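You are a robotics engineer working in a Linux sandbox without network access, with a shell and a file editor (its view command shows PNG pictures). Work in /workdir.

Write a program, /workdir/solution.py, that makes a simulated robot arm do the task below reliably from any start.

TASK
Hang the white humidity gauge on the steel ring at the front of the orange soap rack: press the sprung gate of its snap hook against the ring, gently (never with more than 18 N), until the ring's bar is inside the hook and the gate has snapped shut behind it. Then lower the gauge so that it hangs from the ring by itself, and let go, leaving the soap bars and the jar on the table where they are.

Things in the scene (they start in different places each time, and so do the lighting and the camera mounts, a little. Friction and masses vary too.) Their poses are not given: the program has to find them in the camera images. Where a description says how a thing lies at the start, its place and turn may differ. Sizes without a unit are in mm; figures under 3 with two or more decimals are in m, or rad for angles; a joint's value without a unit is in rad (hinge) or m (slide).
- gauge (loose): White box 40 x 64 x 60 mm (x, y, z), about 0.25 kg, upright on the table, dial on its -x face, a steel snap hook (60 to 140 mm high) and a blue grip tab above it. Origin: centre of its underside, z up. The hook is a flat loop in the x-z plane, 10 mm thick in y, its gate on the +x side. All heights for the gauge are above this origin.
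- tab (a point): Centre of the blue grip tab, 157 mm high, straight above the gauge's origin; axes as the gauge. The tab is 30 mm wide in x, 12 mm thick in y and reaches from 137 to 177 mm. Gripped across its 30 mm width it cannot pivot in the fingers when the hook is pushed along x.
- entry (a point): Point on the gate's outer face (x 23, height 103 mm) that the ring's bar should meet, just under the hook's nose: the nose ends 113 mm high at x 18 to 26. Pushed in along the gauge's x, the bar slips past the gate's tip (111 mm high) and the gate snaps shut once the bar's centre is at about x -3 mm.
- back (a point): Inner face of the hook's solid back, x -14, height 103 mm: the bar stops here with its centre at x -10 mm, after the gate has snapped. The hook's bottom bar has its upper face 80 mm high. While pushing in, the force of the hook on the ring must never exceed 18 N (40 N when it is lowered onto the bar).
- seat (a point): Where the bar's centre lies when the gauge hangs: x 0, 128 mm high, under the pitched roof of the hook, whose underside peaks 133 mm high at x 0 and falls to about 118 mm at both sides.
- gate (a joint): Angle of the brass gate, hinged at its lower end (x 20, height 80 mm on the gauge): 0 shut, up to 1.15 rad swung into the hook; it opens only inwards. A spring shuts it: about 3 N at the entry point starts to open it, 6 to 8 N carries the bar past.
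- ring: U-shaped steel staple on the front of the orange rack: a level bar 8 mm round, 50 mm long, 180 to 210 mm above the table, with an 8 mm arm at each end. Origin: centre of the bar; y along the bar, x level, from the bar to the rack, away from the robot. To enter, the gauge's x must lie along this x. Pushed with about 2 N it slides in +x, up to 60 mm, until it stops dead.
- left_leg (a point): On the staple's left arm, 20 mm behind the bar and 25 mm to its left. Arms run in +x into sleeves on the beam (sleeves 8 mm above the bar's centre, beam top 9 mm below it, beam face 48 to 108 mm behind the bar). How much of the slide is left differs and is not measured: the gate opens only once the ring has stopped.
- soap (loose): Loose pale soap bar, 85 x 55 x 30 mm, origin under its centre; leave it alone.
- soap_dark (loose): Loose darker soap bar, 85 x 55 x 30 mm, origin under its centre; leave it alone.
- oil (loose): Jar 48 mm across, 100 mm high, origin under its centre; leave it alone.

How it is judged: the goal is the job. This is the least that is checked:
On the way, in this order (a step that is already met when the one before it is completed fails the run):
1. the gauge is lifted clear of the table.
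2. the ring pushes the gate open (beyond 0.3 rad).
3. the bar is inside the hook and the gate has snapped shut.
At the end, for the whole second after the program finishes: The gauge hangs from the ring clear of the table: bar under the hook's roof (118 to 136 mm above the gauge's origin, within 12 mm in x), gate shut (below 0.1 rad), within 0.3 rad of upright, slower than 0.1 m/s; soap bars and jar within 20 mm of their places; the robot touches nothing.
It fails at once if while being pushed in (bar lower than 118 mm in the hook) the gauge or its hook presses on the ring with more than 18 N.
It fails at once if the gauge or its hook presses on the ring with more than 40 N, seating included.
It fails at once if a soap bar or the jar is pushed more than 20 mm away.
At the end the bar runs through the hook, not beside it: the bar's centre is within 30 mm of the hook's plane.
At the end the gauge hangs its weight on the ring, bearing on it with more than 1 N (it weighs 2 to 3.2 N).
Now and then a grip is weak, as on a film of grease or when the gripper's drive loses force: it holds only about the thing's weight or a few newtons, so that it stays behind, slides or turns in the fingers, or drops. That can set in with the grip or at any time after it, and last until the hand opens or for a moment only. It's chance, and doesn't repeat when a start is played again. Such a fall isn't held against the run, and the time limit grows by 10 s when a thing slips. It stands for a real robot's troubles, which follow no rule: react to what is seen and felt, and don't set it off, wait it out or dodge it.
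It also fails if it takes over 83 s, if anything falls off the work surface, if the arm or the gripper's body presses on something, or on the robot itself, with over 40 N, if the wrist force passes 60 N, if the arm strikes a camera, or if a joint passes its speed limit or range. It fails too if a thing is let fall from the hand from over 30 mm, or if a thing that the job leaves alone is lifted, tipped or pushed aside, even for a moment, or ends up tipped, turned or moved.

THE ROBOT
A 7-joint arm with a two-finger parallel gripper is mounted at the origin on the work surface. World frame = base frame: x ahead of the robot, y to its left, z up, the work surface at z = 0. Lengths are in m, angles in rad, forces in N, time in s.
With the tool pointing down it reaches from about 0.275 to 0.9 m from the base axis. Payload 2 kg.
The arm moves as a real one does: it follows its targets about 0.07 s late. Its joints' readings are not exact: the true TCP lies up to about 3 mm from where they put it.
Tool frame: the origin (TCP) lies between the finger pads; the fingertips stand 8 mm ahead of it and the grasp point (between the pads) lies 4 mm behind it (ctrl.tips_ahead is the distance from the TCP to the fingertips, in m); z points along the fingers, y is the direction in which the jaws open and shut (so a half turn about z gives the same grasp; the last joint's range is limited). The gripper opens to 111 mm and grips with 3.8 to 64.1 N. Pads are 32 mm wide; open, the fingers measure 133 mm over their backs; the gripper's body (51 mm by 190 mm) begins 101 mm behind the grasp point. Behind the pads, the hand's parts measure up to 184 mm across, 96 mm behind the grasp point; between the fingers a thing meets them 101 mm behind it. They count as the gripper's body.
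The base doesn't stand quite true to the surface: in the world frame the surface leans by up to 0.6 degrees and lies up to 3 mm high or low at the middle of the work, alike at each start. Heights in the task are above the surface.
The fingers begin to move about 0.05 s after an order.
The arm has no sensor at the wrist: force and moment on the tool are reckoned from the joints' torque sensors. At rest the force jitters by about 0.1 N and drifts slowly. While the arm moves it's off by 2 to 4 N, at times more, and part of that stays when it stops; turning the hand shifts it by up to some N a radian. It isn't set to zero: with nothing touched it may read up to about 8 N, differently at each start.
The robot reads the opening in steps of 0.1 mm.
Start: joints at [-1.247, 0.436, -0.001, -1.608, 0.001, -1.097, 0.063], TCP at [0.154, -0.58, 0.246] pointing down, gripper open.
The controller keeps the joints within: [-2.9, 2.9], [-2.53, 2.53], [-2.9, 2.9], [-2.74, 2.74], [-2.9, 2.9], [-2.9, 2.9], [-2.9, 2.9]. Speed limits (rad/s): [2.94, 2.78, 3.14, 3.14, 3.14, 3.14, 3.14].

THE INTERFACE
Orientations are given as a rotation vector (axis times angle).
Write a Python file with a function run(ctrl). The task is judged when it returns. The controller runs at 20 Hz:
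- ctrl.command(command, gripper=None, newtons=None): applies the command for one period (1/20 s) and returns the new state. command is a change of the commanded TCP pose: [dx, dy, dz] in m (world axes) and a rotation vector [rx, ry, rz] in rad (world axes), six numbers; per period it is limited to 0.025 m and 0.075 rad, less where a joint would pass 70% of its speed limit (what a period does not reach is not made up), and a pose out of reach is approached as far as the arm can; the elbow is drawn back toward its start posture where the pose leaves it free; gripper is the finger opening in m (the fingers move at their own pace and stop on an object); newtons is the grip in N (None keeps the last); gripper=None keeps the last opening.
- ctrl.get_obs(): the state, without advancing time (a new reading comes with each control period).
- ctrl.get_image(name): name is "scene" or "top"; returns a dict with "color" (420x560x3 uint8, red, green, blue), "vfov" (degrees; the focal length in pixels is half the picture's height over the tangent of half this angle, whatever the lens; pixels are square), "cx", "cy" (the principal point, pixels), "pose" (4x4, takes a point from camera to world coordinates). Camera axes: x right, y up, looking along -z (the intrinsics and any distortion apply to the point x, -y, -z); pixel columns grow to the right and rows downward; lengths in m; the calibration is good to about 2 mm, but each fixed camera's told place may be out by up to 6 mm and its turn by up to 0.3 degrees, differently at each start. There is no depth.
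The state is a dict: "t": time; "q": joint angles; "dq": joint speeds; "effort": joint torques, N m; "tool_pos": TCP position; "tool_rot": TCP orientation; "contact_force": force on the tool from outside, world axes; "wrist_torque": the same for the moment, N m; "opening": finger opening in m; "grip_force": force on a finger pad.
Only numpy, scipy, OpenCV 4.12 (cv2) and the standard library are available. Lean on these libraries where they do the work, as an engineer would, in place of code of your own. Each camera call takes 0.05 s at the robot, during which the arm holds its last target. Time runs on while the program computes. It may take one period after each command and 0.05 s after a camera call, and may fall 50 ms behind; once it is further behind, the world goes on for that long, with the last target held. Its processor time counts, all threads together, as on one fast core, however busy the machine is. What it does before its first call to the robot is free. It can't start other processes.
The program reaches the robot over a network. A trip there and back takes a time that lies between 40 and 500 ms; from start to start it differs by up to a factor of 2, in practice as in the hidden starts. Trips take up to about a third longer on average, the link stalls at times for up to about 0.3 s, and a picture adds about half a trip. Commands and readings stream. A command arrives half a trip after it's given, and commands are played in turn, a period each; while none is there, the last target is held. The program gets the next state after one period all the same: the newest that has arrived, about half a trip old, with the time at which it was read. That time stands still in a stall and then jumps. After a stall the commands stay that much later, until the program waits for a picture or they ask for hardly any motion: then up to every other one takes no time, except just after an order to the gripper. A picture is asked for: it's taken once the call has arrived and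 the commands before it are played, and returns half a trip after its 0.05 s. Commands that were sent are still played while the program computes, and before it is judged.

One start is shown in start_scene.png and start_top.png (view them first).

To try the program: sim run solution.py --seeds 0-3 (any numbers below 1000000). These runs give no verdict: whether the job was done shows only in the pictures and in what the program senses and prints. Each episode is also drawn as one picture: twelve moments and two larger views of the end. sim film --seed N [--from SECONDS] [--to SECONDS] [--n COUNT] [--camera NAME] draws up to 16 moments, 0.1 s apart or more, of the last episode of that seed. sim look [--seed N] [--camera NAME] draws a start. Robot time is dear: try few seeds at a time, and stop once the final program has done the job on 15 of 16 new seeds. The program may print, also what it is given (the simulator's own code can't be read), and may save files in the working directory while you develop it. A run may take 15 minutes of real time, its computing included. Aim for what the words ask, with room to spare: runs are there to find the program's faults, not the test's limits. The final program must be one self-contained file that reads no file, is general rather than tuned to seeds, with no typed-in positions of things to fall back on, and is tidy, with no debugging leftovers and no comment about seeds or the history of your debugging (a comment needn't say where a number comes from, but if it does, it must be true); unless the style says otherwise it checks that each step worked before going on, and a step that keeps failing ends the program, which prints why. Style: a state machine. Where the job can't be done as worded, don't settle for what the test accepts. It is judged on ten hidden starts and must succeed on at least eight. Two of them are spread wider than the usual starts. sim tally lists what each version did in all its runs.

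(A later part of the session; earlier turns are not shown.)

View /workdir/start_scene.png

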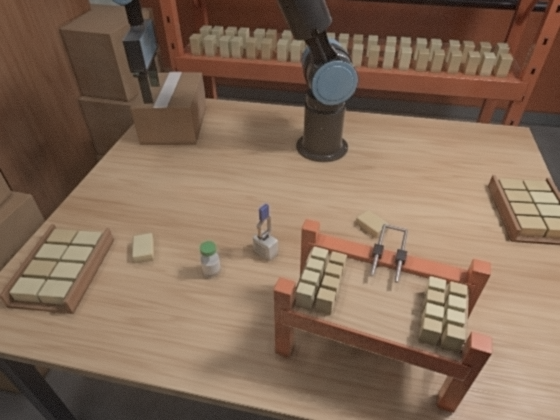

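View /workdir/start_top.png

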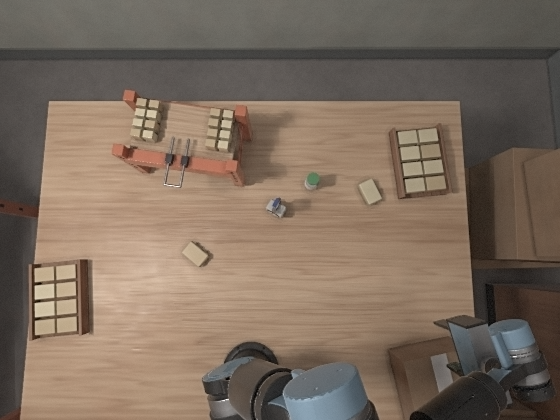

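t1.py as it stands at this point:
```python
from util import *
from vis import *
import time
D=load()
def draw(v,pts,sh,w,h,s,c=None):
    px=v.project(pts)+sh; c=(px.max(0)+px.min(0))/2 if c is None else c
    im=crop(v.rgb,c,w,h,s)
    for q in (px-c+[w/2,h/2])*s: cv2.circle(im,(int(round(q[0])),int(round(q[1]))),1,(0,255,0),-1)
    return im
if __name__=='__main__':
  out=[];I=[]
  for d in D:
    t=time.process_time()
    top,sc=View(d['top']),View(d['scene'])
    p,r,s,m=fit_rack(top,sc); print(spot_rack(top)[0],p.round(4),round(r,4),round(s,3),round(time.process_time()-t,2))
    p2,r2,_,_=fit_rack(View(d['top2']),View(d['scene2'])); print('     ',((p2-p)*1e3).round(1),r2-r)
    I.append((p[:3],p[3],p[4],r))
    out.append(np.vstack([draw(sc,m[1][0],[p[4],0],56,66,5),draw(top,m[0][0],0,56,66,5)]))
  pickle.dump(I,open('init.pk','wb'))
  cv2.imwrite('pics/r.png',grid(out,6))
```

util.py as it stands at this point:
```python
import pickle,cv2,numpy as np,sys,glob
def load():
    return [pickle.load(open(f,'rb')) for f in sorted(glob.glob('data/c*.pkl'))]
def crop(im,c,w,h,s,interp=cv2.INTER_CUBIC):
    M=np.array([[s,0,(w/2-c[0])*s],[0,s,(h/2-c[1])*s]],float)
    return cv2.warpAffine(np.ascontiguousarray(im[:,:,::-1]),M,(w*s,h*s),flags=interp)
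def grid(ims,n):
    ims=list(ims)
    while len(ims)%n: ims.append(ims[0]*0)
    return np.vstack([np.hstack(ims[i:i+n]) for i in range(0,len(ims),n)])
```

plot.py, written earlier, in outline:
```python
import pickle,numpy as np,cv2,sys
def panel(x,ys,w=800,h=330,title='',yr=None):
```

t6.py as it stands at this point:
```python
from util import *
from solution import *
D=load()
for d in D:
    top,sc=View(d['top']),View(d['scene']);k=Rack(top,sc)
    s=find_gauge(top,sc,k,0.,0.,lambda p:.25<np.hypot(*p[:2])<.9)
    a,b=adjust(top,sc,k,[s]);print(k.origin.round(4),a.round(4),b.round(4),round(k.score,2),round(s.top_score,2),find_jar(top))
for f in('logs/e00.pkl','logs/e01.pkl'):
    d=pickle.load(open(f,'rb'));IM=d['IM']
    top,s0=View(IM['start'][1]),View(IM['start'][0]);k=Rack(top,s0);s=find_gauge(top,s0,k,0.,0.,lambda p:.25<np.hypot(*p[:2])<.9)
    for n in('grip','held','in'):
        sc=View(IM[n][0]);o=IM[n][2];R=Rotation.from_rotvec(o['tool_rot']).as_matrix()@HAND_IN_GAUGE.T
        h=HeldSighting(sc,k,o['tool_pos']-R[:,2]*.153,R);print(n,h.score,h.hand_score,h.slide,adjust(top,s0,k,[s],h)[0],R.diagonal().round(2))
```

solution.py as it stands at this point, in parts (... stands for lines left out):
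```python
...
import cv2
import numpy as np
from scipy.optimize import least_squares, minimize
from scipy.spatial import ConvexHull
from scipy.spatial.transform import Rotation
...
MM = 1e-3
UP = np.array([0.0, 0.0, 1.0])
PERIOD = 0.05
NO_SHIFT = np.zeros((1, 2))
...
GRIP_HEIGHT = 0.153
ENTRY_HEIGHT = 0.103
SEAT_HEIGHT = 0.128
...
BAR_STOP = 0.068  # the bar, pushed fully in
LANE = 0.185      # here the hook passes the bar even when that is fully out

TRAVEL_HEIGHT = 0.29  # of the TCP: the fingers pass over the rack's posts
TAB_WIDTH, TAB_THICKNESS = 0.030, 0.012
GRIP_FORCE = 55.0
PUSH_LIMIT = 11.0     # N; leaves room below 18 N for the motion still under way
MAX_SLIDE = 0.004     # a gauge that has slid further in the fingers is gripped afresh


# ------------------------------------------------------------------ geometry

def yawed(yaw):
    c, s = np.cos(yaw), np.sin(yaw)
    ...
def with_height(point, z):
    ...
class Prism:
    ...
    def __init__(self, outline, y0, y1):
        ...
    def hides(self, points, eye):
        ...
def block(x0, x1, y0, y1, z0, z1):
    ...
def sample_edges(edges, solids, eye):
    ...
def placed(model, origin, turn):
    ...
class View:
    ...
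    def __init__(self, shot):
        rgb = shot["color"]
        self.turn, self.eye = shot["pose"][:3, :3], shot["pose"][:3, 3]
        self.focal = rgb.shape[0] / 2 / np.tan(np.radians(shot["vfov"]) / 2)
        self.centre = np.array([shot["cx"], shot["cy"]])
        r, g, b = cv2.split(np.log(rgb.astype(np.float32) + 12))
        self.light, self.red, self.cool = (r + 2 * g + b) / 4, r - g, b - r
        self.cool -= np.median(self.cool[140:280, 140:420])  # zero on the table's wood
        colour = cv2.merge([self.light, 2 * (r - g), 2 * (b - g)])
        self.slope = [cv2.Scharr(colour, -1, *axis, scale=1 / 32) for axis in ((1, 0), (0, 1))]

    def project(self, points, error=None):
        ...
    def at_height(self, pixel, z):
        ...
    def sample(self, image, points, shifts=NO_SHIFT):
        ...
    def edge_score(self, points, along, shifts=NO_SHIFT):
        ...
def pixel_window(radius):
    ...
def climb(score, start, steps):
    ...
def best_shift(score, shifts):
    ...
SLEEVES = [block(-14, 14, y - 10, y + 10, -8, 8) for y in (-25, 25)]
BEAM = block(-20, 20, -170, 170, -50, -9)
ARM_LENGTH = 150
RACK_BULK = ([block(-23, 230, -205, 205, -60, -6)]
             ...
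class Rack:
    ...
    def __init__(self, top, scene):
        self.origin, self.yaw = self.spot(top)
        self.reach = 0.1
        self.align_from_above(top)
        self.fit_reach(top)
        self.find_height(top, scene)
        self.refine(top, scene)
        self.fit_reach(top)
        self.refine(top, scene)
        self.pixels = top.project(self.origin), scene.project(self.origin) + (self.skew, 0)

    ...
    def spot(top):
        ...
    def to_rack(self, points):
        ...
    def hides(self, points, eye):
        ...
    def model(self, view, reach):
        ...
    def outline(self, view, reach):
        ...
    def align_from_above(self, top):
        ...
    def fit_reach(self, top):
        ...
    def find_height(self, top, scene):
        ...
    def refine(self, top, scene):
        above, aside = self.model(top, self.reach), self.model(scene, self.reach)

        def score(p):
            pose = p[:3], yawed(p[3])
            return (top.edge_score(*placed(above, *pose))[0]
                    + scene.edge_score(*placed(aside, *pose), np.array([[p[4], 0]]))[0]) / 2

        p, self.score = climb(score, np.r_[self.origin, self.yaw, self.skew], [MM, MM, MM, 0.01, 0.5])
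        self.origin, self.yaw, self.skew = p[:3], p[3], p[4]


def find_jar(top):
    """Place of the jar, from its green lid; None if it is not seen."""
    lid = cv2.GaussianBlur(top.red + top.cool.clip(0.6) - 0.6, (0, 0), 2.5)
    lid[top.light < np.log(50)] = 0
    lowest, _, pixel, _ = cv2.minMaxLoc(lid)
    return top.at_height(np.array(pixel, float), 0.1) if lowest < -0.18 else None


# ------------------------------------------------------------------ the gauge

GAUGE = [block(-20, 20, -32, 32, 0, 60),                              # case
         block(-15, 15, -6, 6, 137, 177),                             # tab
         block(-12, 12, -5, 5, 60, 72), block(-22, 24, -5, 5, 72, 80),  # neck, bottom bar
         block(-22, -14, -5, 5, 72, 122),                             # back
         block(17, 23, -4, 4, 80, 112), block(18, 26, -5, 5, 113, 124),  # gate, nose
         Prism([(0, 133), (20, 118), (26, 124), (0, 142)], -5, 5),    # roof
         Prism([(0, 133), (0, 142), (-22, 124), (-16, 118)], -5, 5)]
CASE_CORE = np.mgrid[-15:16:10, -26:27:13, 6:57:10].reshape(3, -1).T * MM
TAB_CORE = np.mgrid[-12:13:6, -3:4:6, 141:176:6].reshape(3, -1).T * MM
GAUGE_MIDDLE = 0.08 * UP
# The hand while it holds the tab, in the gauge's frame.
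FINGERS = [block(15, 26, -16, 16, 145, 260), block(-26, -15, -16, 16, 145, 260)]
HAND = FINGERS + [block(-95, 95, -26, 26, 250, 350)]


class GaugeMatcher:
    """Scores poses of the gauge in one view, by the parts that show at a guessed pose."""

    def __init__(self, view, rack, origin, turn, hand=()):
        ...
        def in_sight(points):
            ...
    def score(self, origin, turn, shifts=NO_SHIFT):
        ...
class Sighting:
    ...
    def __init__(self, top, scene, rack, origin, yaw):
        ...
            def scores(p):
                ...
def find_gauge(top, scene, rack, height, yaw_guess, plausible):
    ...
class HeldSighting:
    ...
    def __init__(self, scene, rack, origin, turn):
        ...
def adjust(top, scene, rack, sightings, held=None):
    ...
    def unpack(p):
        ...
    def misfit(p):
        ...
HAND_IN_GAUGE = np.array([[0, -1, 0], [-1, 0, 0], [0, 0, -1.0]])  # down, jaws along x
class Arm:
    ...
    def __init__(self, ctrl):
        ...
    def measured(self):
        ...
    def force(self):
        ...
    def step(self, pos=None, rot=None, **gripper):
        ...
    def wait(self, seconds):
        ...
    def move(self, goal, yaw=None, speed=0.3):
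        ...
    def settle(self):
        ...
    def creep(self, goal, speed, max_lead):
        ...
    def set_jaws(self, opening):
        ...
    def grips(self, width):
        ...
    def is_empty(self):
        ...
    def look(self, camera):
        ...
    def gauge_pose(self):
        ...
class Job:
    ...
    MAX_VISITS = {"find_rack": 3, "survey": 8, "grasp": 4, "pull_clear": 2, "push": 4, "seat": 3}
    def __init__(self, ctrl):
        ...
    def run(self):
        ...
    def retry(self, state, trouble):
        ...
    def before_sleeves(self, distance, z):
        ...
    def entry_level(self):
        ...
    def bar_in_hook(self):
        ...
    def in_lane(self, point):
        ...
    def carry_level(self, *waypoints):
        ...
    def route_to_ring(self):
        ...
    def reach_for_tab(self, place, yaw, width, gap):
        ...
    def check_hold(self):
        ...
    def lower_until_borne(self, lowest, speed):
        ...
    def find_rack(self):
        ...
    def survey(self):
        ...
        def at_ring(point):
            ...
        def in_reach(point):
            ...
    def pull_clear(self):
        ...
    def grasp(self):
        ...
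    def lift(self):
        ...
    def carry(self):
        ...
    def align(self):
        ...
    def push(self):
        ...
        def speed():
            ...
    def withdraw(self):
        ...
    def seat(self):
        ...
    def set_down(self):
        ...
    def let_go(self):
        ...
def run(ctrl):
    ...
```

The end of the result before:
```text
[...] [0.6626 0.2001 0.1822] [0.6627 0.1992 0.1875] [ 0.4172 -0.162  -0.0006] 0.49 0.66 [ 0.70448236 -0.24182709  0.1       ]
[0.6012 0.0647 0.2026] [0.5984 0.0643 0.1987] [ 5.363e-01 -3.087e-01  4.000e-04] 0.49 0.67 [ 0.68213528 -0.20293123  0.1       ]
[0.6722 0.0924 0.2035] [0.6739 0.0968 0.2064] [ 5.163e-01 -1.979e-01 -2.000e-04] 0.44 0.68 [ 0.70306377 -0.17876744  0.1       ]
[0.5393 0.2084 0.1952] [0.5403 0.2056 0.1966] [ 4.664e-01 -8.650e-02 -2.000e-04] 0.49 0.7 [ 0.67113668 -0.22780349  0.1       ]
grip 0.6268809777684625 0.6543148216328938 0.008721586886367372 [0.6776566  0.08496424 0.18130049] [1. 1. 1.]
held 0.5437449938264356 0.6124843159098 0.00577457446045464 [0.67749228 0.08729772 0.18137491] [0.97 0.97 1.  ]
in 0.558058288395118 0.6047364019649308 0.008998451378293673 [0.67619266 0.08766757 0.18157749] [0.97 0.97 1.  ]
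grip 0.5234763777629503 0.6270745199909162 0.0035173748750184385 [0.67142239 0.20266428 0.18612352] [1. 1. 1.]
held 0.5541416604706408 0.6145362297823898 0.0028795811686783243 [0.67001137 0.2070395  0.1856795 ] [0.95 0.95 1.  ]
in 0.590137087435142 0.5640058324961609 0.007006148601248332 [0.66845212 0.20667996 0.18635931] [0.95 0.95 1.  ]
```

```bash
cd /workdir; cat > t7.py <<'E'
from t1 import draw,grid,crop,pickle
from solution import *
out=[]
for f in('logs/e00.pkl','logs/e01.pkl'):
    d=pickle.load(open(f,'rb'));IM=d['IM']
    k=Rack(View(IM['start'][1]),View(IM['start'][0]))
    for n in('grip','held','in'):
        sc=View(IM[n][0]);sc.rgb=(255*(IM[n][0]['color']/255)**.6).astype('u1');o=IM[n][2];R=Rotation.from_rotvec(o['tool_rot']).as_matrix()@HAND_IN_GAUGE.T
        g=o['tool_pos']-R[:,2]*.153
        h=HeldSighting(sc,k,g,R);sh=h.pixel-sc.project(h.middle)
        p,a=sample_edges(FINGERS[0].edges+FINGERS[1].edges,HAND,(sc.eye-g)@R)
        out.append(np.vstack([draw(sc,p@R.T+g,sh,30,60,9,sc.project(g+UP*.17)),crop(sc.rgb,sc.project(g+UP*.17),30,60,9)]))
cv2.imwrite('pics/g.png',grid(out,6))
E
python3 t7.py
```

View /workdir/pics/g.png

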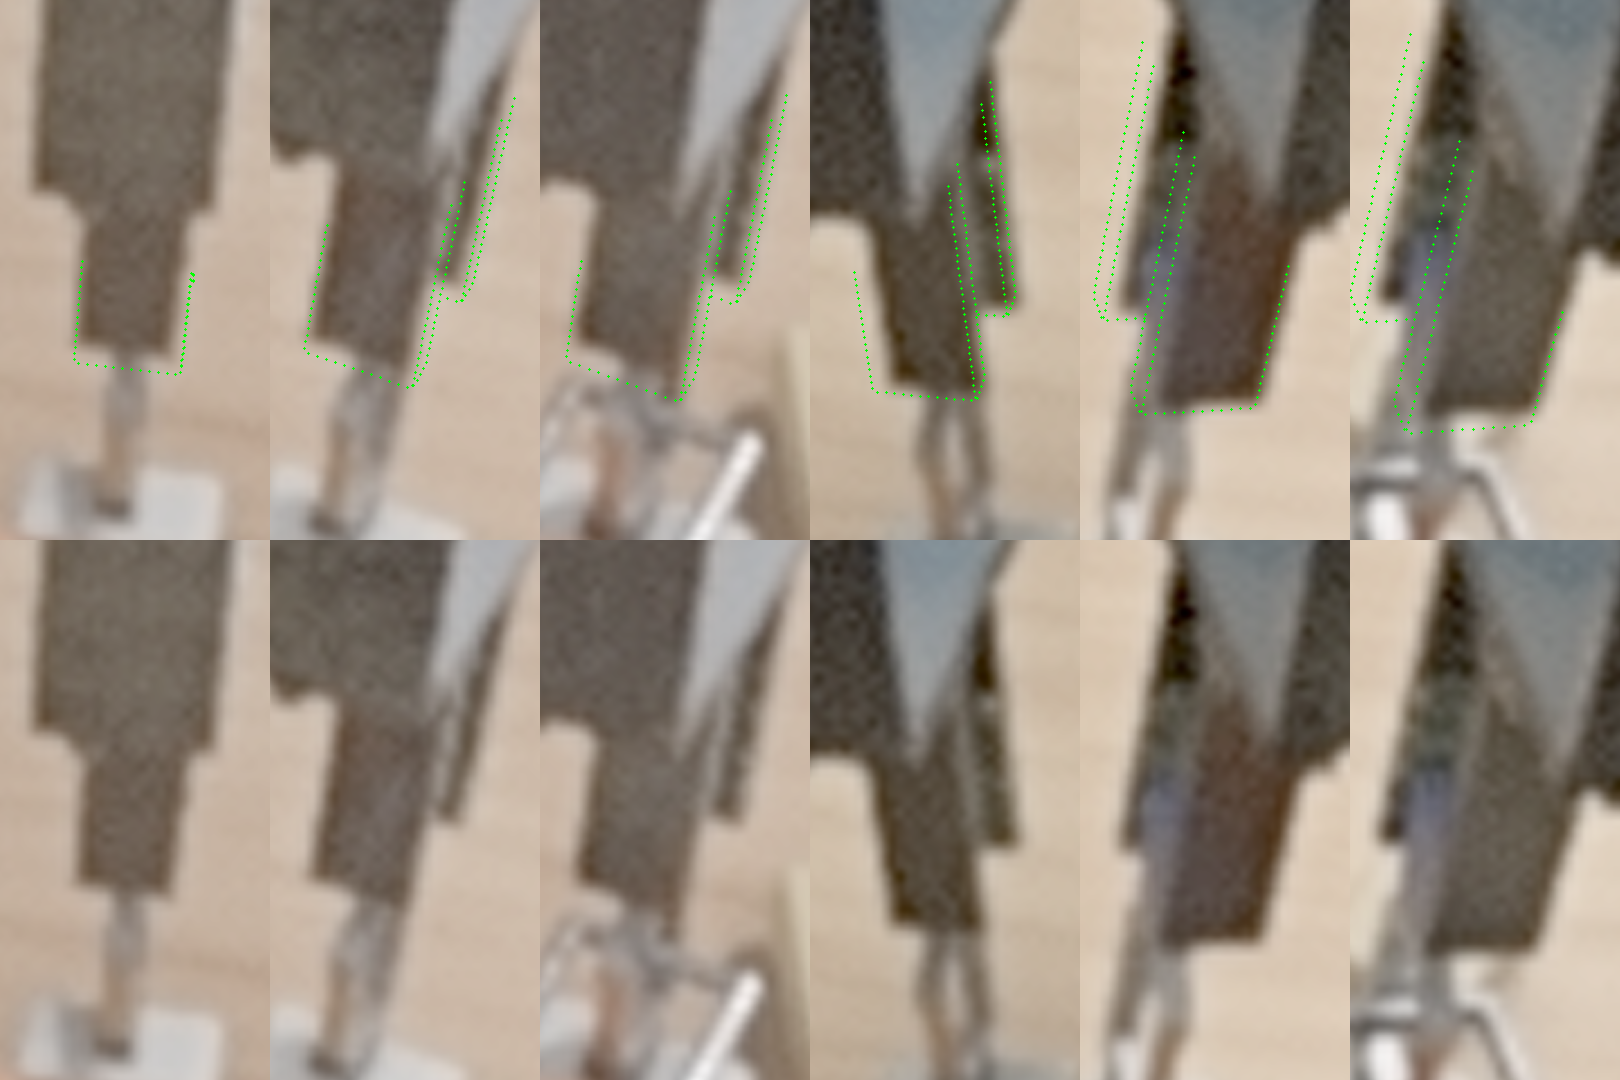

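```bash
cd /workdir; cat > t8.py <<'E'
import pickle, solution as S
from solution import *
V=[]
for f in('logs/e00.pkl','logs/e01.pkl'):
    d=pickle.load(open(f,'rb'));IM=d['IM']
    k=Rack(View(IM['start'][1]),View(IM['start'][0]))
    for n in('grip','held','in'):
        o=IM[n][2];R=Rotation.from_rotvec(o['tool_rot']).as_matrix()@HAND_IN_GAUGE.T
        V.append((View(IM[n][0]),k,o['tool_pos']-R[:,2]*.153,R))
for w in(11,12,13,14):
  for t in (17,20):
    S.FINGERS[0]=S.HAND[0]=block(15,t,-w,w,145,260)
    H=[HeldSighting(*v) for v in V];print(w,t,np.round([h.hand_score for h in H],2),np.round([h.slide*1e3 for h in H],1))
E
python3 t8.py
cat > t9.py <<'E'
from util import *
from solution import *
D=load();out=[]
for d in D:
    top,sc=View(d['top']),View(d['scene']);k=Rack(top,sc)
    g=pixel_window(12)/4
    out.append(np.vstack([cv2.applyColorMap(cv2.resize(np.clip((s.max()-s)*2000,0,255).reshape(25,25).T.astype('u1'),(200,200),interpolation=0),2) for s in (top.edge_score(*k.outline(top,k.reach),g),sc.edge_score(*k.outline(sc,k.reach),g+[k.skew,0]))]))
cv2.imwrite('pics/g.png',grid(out,6))
E
python3 t9.py
```

View /workdir/pics/g.png

```text
11 17 [0.6  0.62 0.6  0.66 0.61 0.6 ] [ 1.2 -1.4 -0.5 -3.4 -4.6 -6.9]
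11 20 [0.6  0.62 0.6  0.66 0.6  0.59] [ 4.1  1.3  2.9 -1.1 -2.1 -3.6]
12 17 [0.63 0.6  0.6  0.7  0.65 0.63] [ 1.4 -1.6 -0.8 -3.2 -4.3 -6.5]
12 20 [0.63 0.65 0.6  0.71 0.66 0.63] [ 4.4  1.7  2.8 -0.5 -2.  -3.8]
13 17 [0.67 0.68 0.65 0.73 0.68 0.68] [ 1.2 -1.7 -0.6 -3.4 -4.6 -7.1]
13 20 [0.67 0.68 0.65 0.73 0.68 0.68] [ 4.1  1.5  2.8 -0.9 -2.2 -4.3]
14 17 [0.68 0.69 0.67 0.73 0.69 0.69] [ 0.7 -2.  -1.1 -3.6 -5.3 -7.4]
14 20 [0.69 0.69 0.67 0.73 0.68 0.68] [ 3.7  1.   1.9 -1.3 -3.   0.3]
```

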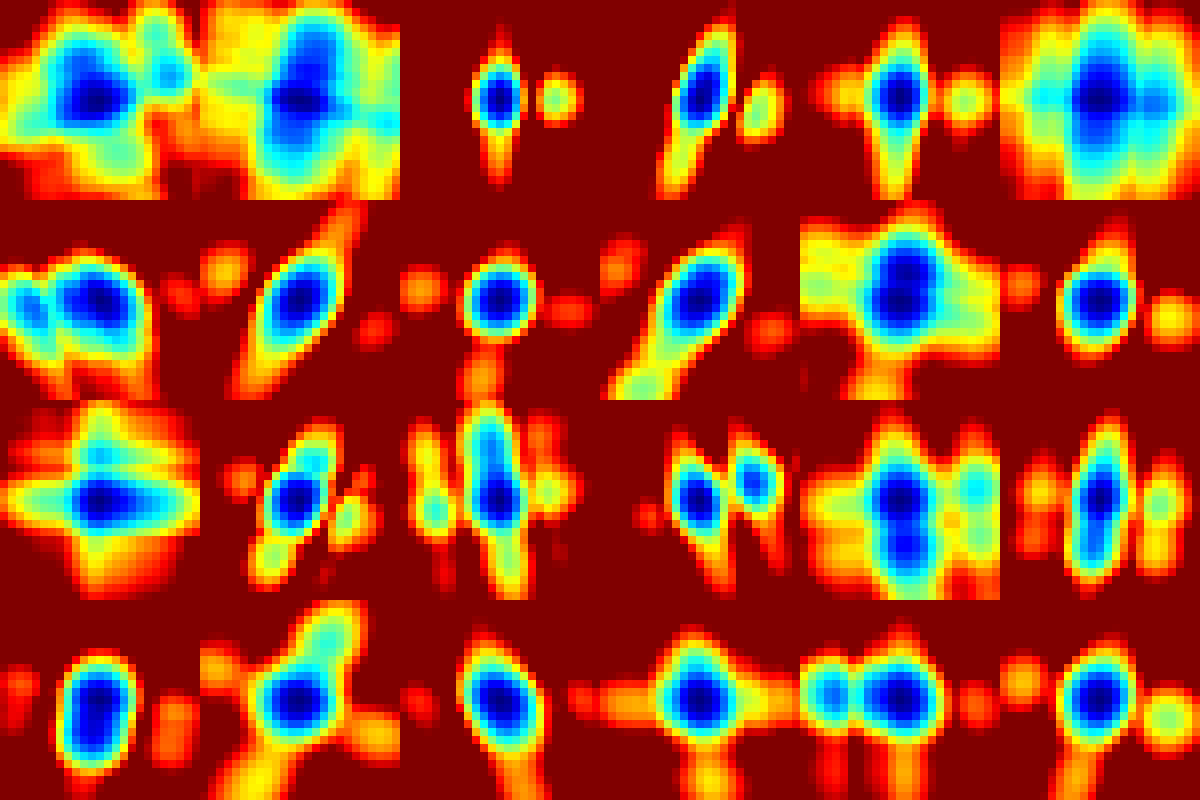

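```bash
cd /workdir; cat > t10.py <<'E'
from util import *
from solution import *
from plot import panel
D=load();out=[]
xs=np.arange(-40,40,.25)
for d in D:
    top,sc=View(d['top']),View(d['scene']);k=Rack(top,sc);r=[];pr=[]
    for v,n,sh in((top,'top',0),(sc,'scene',k.skew)):
        im=d[n]['color'].astype('f4');ys=np.r_[-140:-45,45:140]
        P=np.stack(np.broadcast_arrays(xs[:,None],ys[None],-9),-1)*MM@yawed(k.yaw).T+k.origin
        px=(v.project(P)+[sh,0]).astype('f4');S=cv2.remap(im,px,None,cv2.INTER_CUBIC).mean(1)
        rg=S[:,0]-S[:,1];L=S@[.3,.59,.11];pr+=[rg,L/2]
        g=np.gradient(cv2.GaussianBlur(rg[:,None],(0,0),5)[:,0]);gl=np.gradient(cv2.GaussianBlur(L[:,None],(0,0),3)[:,0])
        f=np.abs(xs+20)<7;b=np.abs(xs-20)<7
        r+=[xs[b][g[b].argmin()],xs[b][gl[b].argmax()]] if n=='top' else [xs[f][g[f].argmax()],xs[b][gl[b].argmin()]]
    print(np.array(r));out.append(panel(xs,pr,420,300))
cv2.imwrite('pics/g.png',grid(out,4))
E
python3 t10.py
```

View /workdir/pics/g.png

```text
[ 19.25  26.5  -17.75  20.25]
[ 19.25  26.25 -19.5   19.5 ]
[ 19.25  21.25 -20.5   22.  ]
[ 19.    24.25 -20.25  19.25]
[ 19.5   23.25 -21.25  17.75]
[ 18.75  26.75 -19.    19.  ]
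[ 18.5   26.75 -18.5   20.5 ]
[ 20.25  25.75 -20.75  19.25]
[ 20.25  25.5  -20.25  18.5 ]
[ 19.25  21.25 -21.5   16.75]
[ 15.5   22.   -19.75  18.25]
[ 19.25  23.25 -20.5   15.5 ]
```

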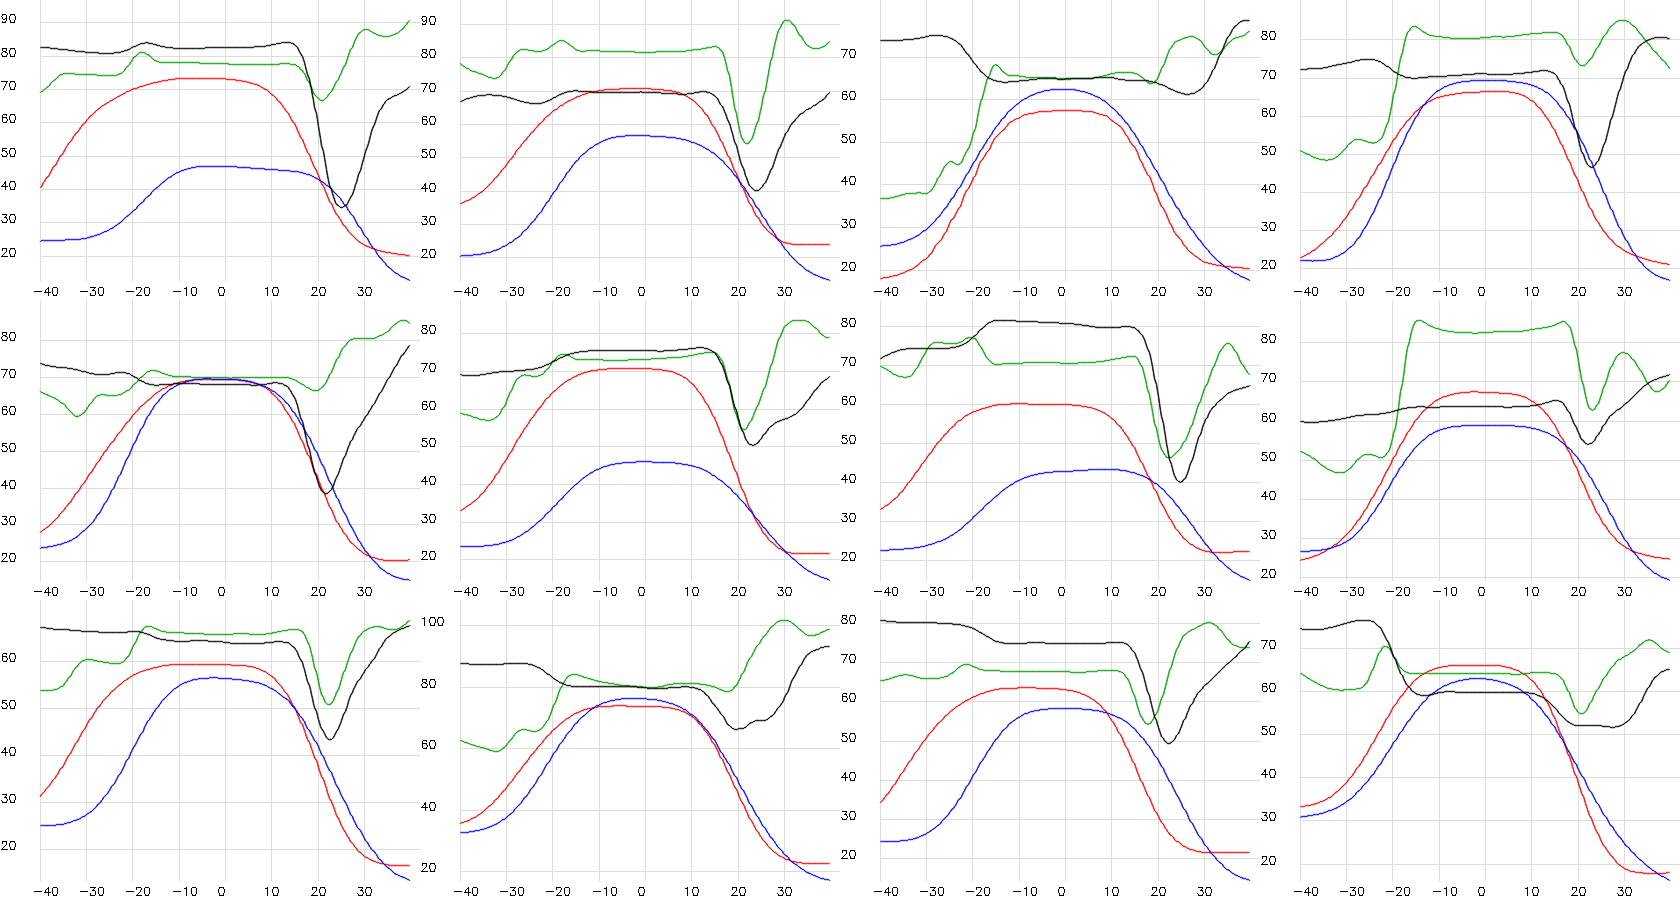

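```bash
cd /workdir; python3 - <<'E'
s=open('solution.py').read()
s=s.replace("""        self.pixels = top.project(self.origin), scene.project(self.origin) + (self.skew, 0)
""","""        self.pixels = self.anchor(top, 1, 0), self.anchor(scene, -1, self.skew)
""")
s=s.replace("""        self.origin, self.yaw, self.skew = p[:3], p[3], p[4]
""","""        self.origin, self.yaw, self.skew = p[:3], p[3], p[4]

    def anchor(self, view, side, skew):
        \"\"\"Pixel of the origin, trued along x by where the orange ends at the beam's far edge.

        side is the sign of that edge's x. Unlike brightness, colour shows no shadow lines there.
        \"\"\"
        turn, offsets = yawed(self.yaw), np.arange(-7, 7.1, 0.25) * MM
        edge = np.array([(20 * side, y, -9) for y in np.r_[-140:-45:2, 45:140:2]]) * MM @ turn.T + self.origin
        per_metre = (view.project(self.origin + MM * turn[:, 0]) - view.project(self.origin)) / MM
        before, beyond = (view.sample(view.orange, edge, np.outer(offsets + d * side, per_metre) + (skew, 0))
                          for d in (-4 * MM, 4 * MM))
        offset = offsets[(before - beyond).mean(1).argmax()]
        return view.project(self.origin) + offset * per_metre + (skew, 0)
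""")
s=s.replace("""        self.light, self.red""","""        self.orange = rgb[..., 0].astype(np.float32) - rgb[..., 1]
        self.light, self.red""")
s=s.replace("FINGERS = [block(15, 26, -16, 16, 145, 260), block(-26, -15, -16, 16, 145, 260)]\nHAND = FINGERS + [block(-95, 95, -26, 26, 250, 350)]",
"FINGER = block(15, 20, -13.5, 13.5, 145, 260)\nHAND = [FINGER, block(-20, -15, -13.5, 13.5, 145, 260), block(-95, 95, -26, 26, 250, 350)]").replace("FINGERS[0]","FINGER")
s=s.replace("MAX_SLIDE = 0.004 ","MAX_SLIDE = 0.007 ")
s=s.replace("""    lid = cv2.GaussianBlur(top.red + top.cool.clip(0.6) - 0.6, (0, 0), 2.5)
    lid[top.light < np.log(50)] = 0
""","""    lid = cv2.GaussianBlur(top.red + (top.cool - 0.55).clip(0) * 2, (0, 0), 2)
""").replace("lowest < -0.18","lowest < -0.15")
open('solution.py','w').write(s)
E
OMP_NUM_THREADS=1 python3 t6.py; cat solution.py wrap.py > dev.py; sim run dev.py --seeds 2-5
```

```text
[0.6672 0.2069 0.1787] [0.669  0.2032 0.1832] [ 0.4984 -0.2925 -0.0008] 0.46 0.63 [ 0.63169993 -0.22398189  0.1       ]
[0.6805 0.0842 0.193 ] [0.678  0.0859 0.1815] [ 0.5059 -0.0032  0.0011] 0.46 0.69 [ 0.68412042 -0.26369692  0.1       ]
[0.5654 0.0074 0.2051] [0.5619 0.0078 0.2046] [ 5.03e-01 -2.70e-01  1.00e-04] 0.55 0.68 [ 0.70983438 -0.30314199  0.1       ]
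[0.6978 0.0725 0.2016] [0.6968 0.0727 0.203 ] [ 4.911e-01 -6.820e-02 -2.000e-04] 0.53 0.69 [ 0.71293479 -0.27758221  0.1       ]
[0.6886 0.168  0.1937] [0.6896 0.1675 0.1945] [ 0.5794 -0.2017  0.    ] 0.49 0.64 [ 0.65529111 -0.27314323  0.1       ]
[0.6245 0.1164 0.212 ] [0.6235 0.1175 0.2077] [ 4.861e-01 -2.600e-03  3.000e-04] 0.46 0.67 [ 0.6513049  -0.26213445  0.1       ]
[0.6714 0.1005 0.188 ] [0.6704 0.0996 0.1905] [ 0.4625 -0.4542 -0.0005] 0.45 0.56 [ 0.69373595 -0.25784074  0.1       ]
[0.6819 0.1898 0.2019] [0.6804 0.192  0.1988] [ 0.4761 -0.2377  0.0005] 0.48 0.72 [ 0.65417312 -0.23589678  0.1       ]
[0.6626 0.2001 0.1822] [0.6625 0.1991 0.1879] [ 0.4172 -0.162  -0.0006] 0.49 0.66 [ 0.70448236 -0.24182709  0.1       ]
[0.6012 0.0647 0.2026] [0.5973 0.064  0.1989] [ 5.363e-01 -3.087e-01  4.000e-04] 0.49 0.67 [ 0.68213528 -0.20293123  0.1       ]
[0.6722 0.0924 0.2035] [0.6705 0.0968 0.2027] [ 5.163e-01 -1.979e-01 -2.000e-04] 0.44 0.68 [ 0.70306377 -0.17876744  0.1       ]
[0.5393 0.2084 0.1952] [0.5392 0.2057 0.1958] [ 4.662e-01 -8.650e-02 -2.000e-04] 0.49 0.7 [ 0.67113668 -0.22780349  0.1       ]
grip 0.6232933401623925 0.6823196918322714 0.003996377049150279 [0.67696975 0.08497137 0.18051919] [1. 1. 1.]
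held 0.5432719728114387 0.6890820575997791 0.001108835241515043 [0.6769162  0.08730595 0.18057948] [0.97 0.97 1.  ]
in 0.571048005401654 0.6636593568188999 0.0019065954023744756 [0.67614034 0.08765325 0.18070315] [0.97 0.97 1.  ]
grip 0.5283119276733981 0.7311071099695833 -0.0011904489572202924 [0.67127951 0.20373472 0.18356699] [1. 1. 1.]
held 0.5517073867851356 0.686094098441617 -0.0025912206413352336 [0.67000608 0.20792216 0.18312801] [0.95 0.95 1.  ]
in 0.5830381985214367 0.681366514353375 0.0004451414150463481 [0.66829053 0.20761893 0.18385962] [0.95 0.95 1.  ]
seed 2: stopped at 93.01 s: out of time (93.01 s, 2.33 s of it while the program computed)
  peaks (forces smoothed over 0.04 s; joint_speed as a share of its limit): {'wrist_N': 25.6, 'joint_speed': 0.37}
  printed:
      gauge h=0.000 ([0.507, -0.273, 0.0], 'yaw -0.24 top 0.68 scene 0.64 share 0.81')
      held 0.61 hand 0.66 slide -0.7
      held 0.62 hand 0.44 slide 31.2
    13.8 s: the gauge has shifted in the fingers; next: set_down.
      gauge h=0.000 ([0.507, -0.274, 0.0], 'yaw 0.07 top 0.69 scene 0.63 share 0.80')
      held 0.61 hand 0.69 slide 1.0
      held 0.62 hand 0.41 slide 30.9
    41.2 s: the gauge has shifted in the fingers; next: set_down.
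      gauge h=0.000 ([0.507, -0.271, 0.0], 'yaw -0.01 top 0.68 scene 0.63 share 0.80')
      held 0.60 hand 0.67 slide -0.8
      held 0.63 hand 0.43 slide 31.2
    68.0 s: the gauge has shifted in the fingers; next: set_down.
      gauge h=0.000 ([0.509, -0.276, 0.0], 'yaw 0.03 top 0.65 scene 0.62 share 0.81')
      held 0.60 hand 0.68 slide 1.7
      logs/r18100_565_7.pkl rack [0.5599 0.0072 0.2047] yaw 0.02 score 0.55 jar [ 0.71 -0.3   0.1 ]
      find_rack@0.0 survey@0.0 grasp@0.0 lift@6.3 carry@7.8 align@11.4 set_down@13.8 let_go@24.0 survey@27.7 grasp@27.7 lift@33.2 carry@35.2 align@38.8 set_down@41.2 let_go@51.7 survey@55.5 grasp@55.5 lift@60.5 carry@62.1 align@65.7 set_down@68.0 let_go@77.2 survey@80.9 grasp@80.9 lift@86.0 carry@87.5 align@91.0
seed 3: ran (45.23 s, 2.59 s of it while the program computed)
  peaks (forces smoothed over 0.04 s; joint_speed as a share of its limit): {'wrist_N': 1.19, 'joint_speed': 0.3}
  printed:
      gauge h=0.000 ([0.491, -0.069, 0.0], 'yaw 0.25 top 0.70 scene 0.65 share 0.77')
    7.6 s: the fingers did not close firmly on the tab; next: let_go.
      gauge h=0.000 ([0.491, -0.069, 0.0], 'yaw 0.25 top 0.70 scene 0.64 share 0.77')
    18.1 s: the fingers did not close firmly on the tab; next: let_go.
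      gauge h=0.000 ([0.491, -0.069, 0.0], 'yaw 0.25 top 0.69 scene 0.64 share 0.76')
    28.5 s: the fingers did not close firmly on the tab; next: let_go.
      gauge h=0.000 ([0.491, -0.069, 0.0], 'yaw 0.25 top 0.69 scene 0.64 share 0.77')
    39.0 s: the fingers did not close firmly on the tab; next: let_go.
      gauge h=0.000 ([0.491, -0.069, 0.0], 'yaw 0.25 top 0.70 scene 0.64 share 0.76')
    Giving up at 'grasp': the fingers did not close firmly on the tab.
      logs/r18008_697_72.pkl rack [0.6968 0.0725 0.2032] yaw -0.27 score 0.53 jar [ 0.71 -0.28  0.1 ]
      find_rack@0.0 survey@0.0 grasp@0.0 let_go@7.6 survey@11.6 grasp@11.6 let_go@18.1 survey@22.0 grasp@22.0 let_go@28.5 survey@32.5 grasp@32.5 let_go@39.0 survey@43.0
seed 4: ran (48.13 s, 2.93 s of it while the program computed)
  peaks (forces smoothed over 0.04 s; joint_speed as a share of its limit): {'wrist_N': 4.46, 'joint_speed': 0.31}
  printed:
      gauge h=0.000 ([0.487, -0.002, 0.0], 'yaw 0.45 top 0.67 scene 0.53 share 0.29')
    7.8 s: the fingers did not close firmly on the tab; next: let_go.
      gauge h=0.000 ([0.486, -0.004, 0.0], 'yaw 0.45 top 0.67 scene 0.53 share 0.30')
    19.1 s: the fingers did not close firmly on the tab; next: let_go.
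      gauge h=0.000 ([0.485, -0.004, 0.0], 'yaw 0.46 top 0.68 scene 0.52 share 0.31')
    30.2 s: the fingers did not close firmly on the tab; next: let_go.
      gauge h=0.000 ([0.485, -0.004, 0.0], 'yaw 0.45 top 0.68 scene 0.52 share 0.30')
    41.4 s: the fingers did not close firmly on the tab; next: let_go.
      gauge h=0.000 ([0.486, -0.004, 0.0], 'yaw 0.45 top 0.67 scene 0.52 share 0.30')
    Giving up at 'grasp': the fingers did not close firmly on the tab.
      logs/r18011_624_116.pkl rack [0.6231 0.1174 0.2087] yaw -0.07 score 0.46 jar [ 0.65 -0.26  0.1 ]
      find_rack@0.0 survey@0.0 grasp@0.0 let_go@7.8 survey@12.1 grasp@12.1 let_go@19.1 survey@23.3 grasp@23.3 let_go@30.2 survey@34.4 grasp@34.4 let_go@41.4 survey@45.7
seed 5: ran (32.42 s, 1.52 s of it while the program computed)
  peaks (forces smoothed over 0.04 s; joint_speed as a share of its limit): {'wrist_N': 12.01, 'joint_speed': 0.42}
  printed:
      gauge h=0.000 ([0.578, -0.2, 0.0], 'yaw -0.55 top 0.64 scene 0.61 share 1.00')
      held 0.62 hand 0.66 slide -1.9
      held 0.59 hand 0.75 slide -3.5
      seat from bar_x 1.7
      entry height was 109.3
      gauge h=0.000 ([0.633, 0.188, 0.0], 'yaw -0.17 top 0.63 scene 0.54 share 0.12')
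      gauge h=0.066 ([0.62, 0.174, 0.066], 'yaw -0.12 top 0.62 scene 0.67 share 0.57')
    The gauge hangs on the ring.
      logs/r17997_688_167.pkl rack [0.692  0.1678 0.1933] yaw -0.07 score 0.49 jar [ 0.66 -0.27  0.1 ]
      find_rack@0.0 survey@0.0 grasp@0.0 lift@6.4 carry@7.9 align@12.0 push@14.9 seat@22.6 let_go@25.8 survey@29.9
seed 2 drawn, picture: /workdir/pics/film_18_2.png
seed 3 drawn, picture: /workdir/pics/film_18_3.png
seed 4 drawn, picture: /workdir/pics/film_18_4.png
seed 5 drawn, picture: /workdir/pics/film_18_5.png
4 run
```

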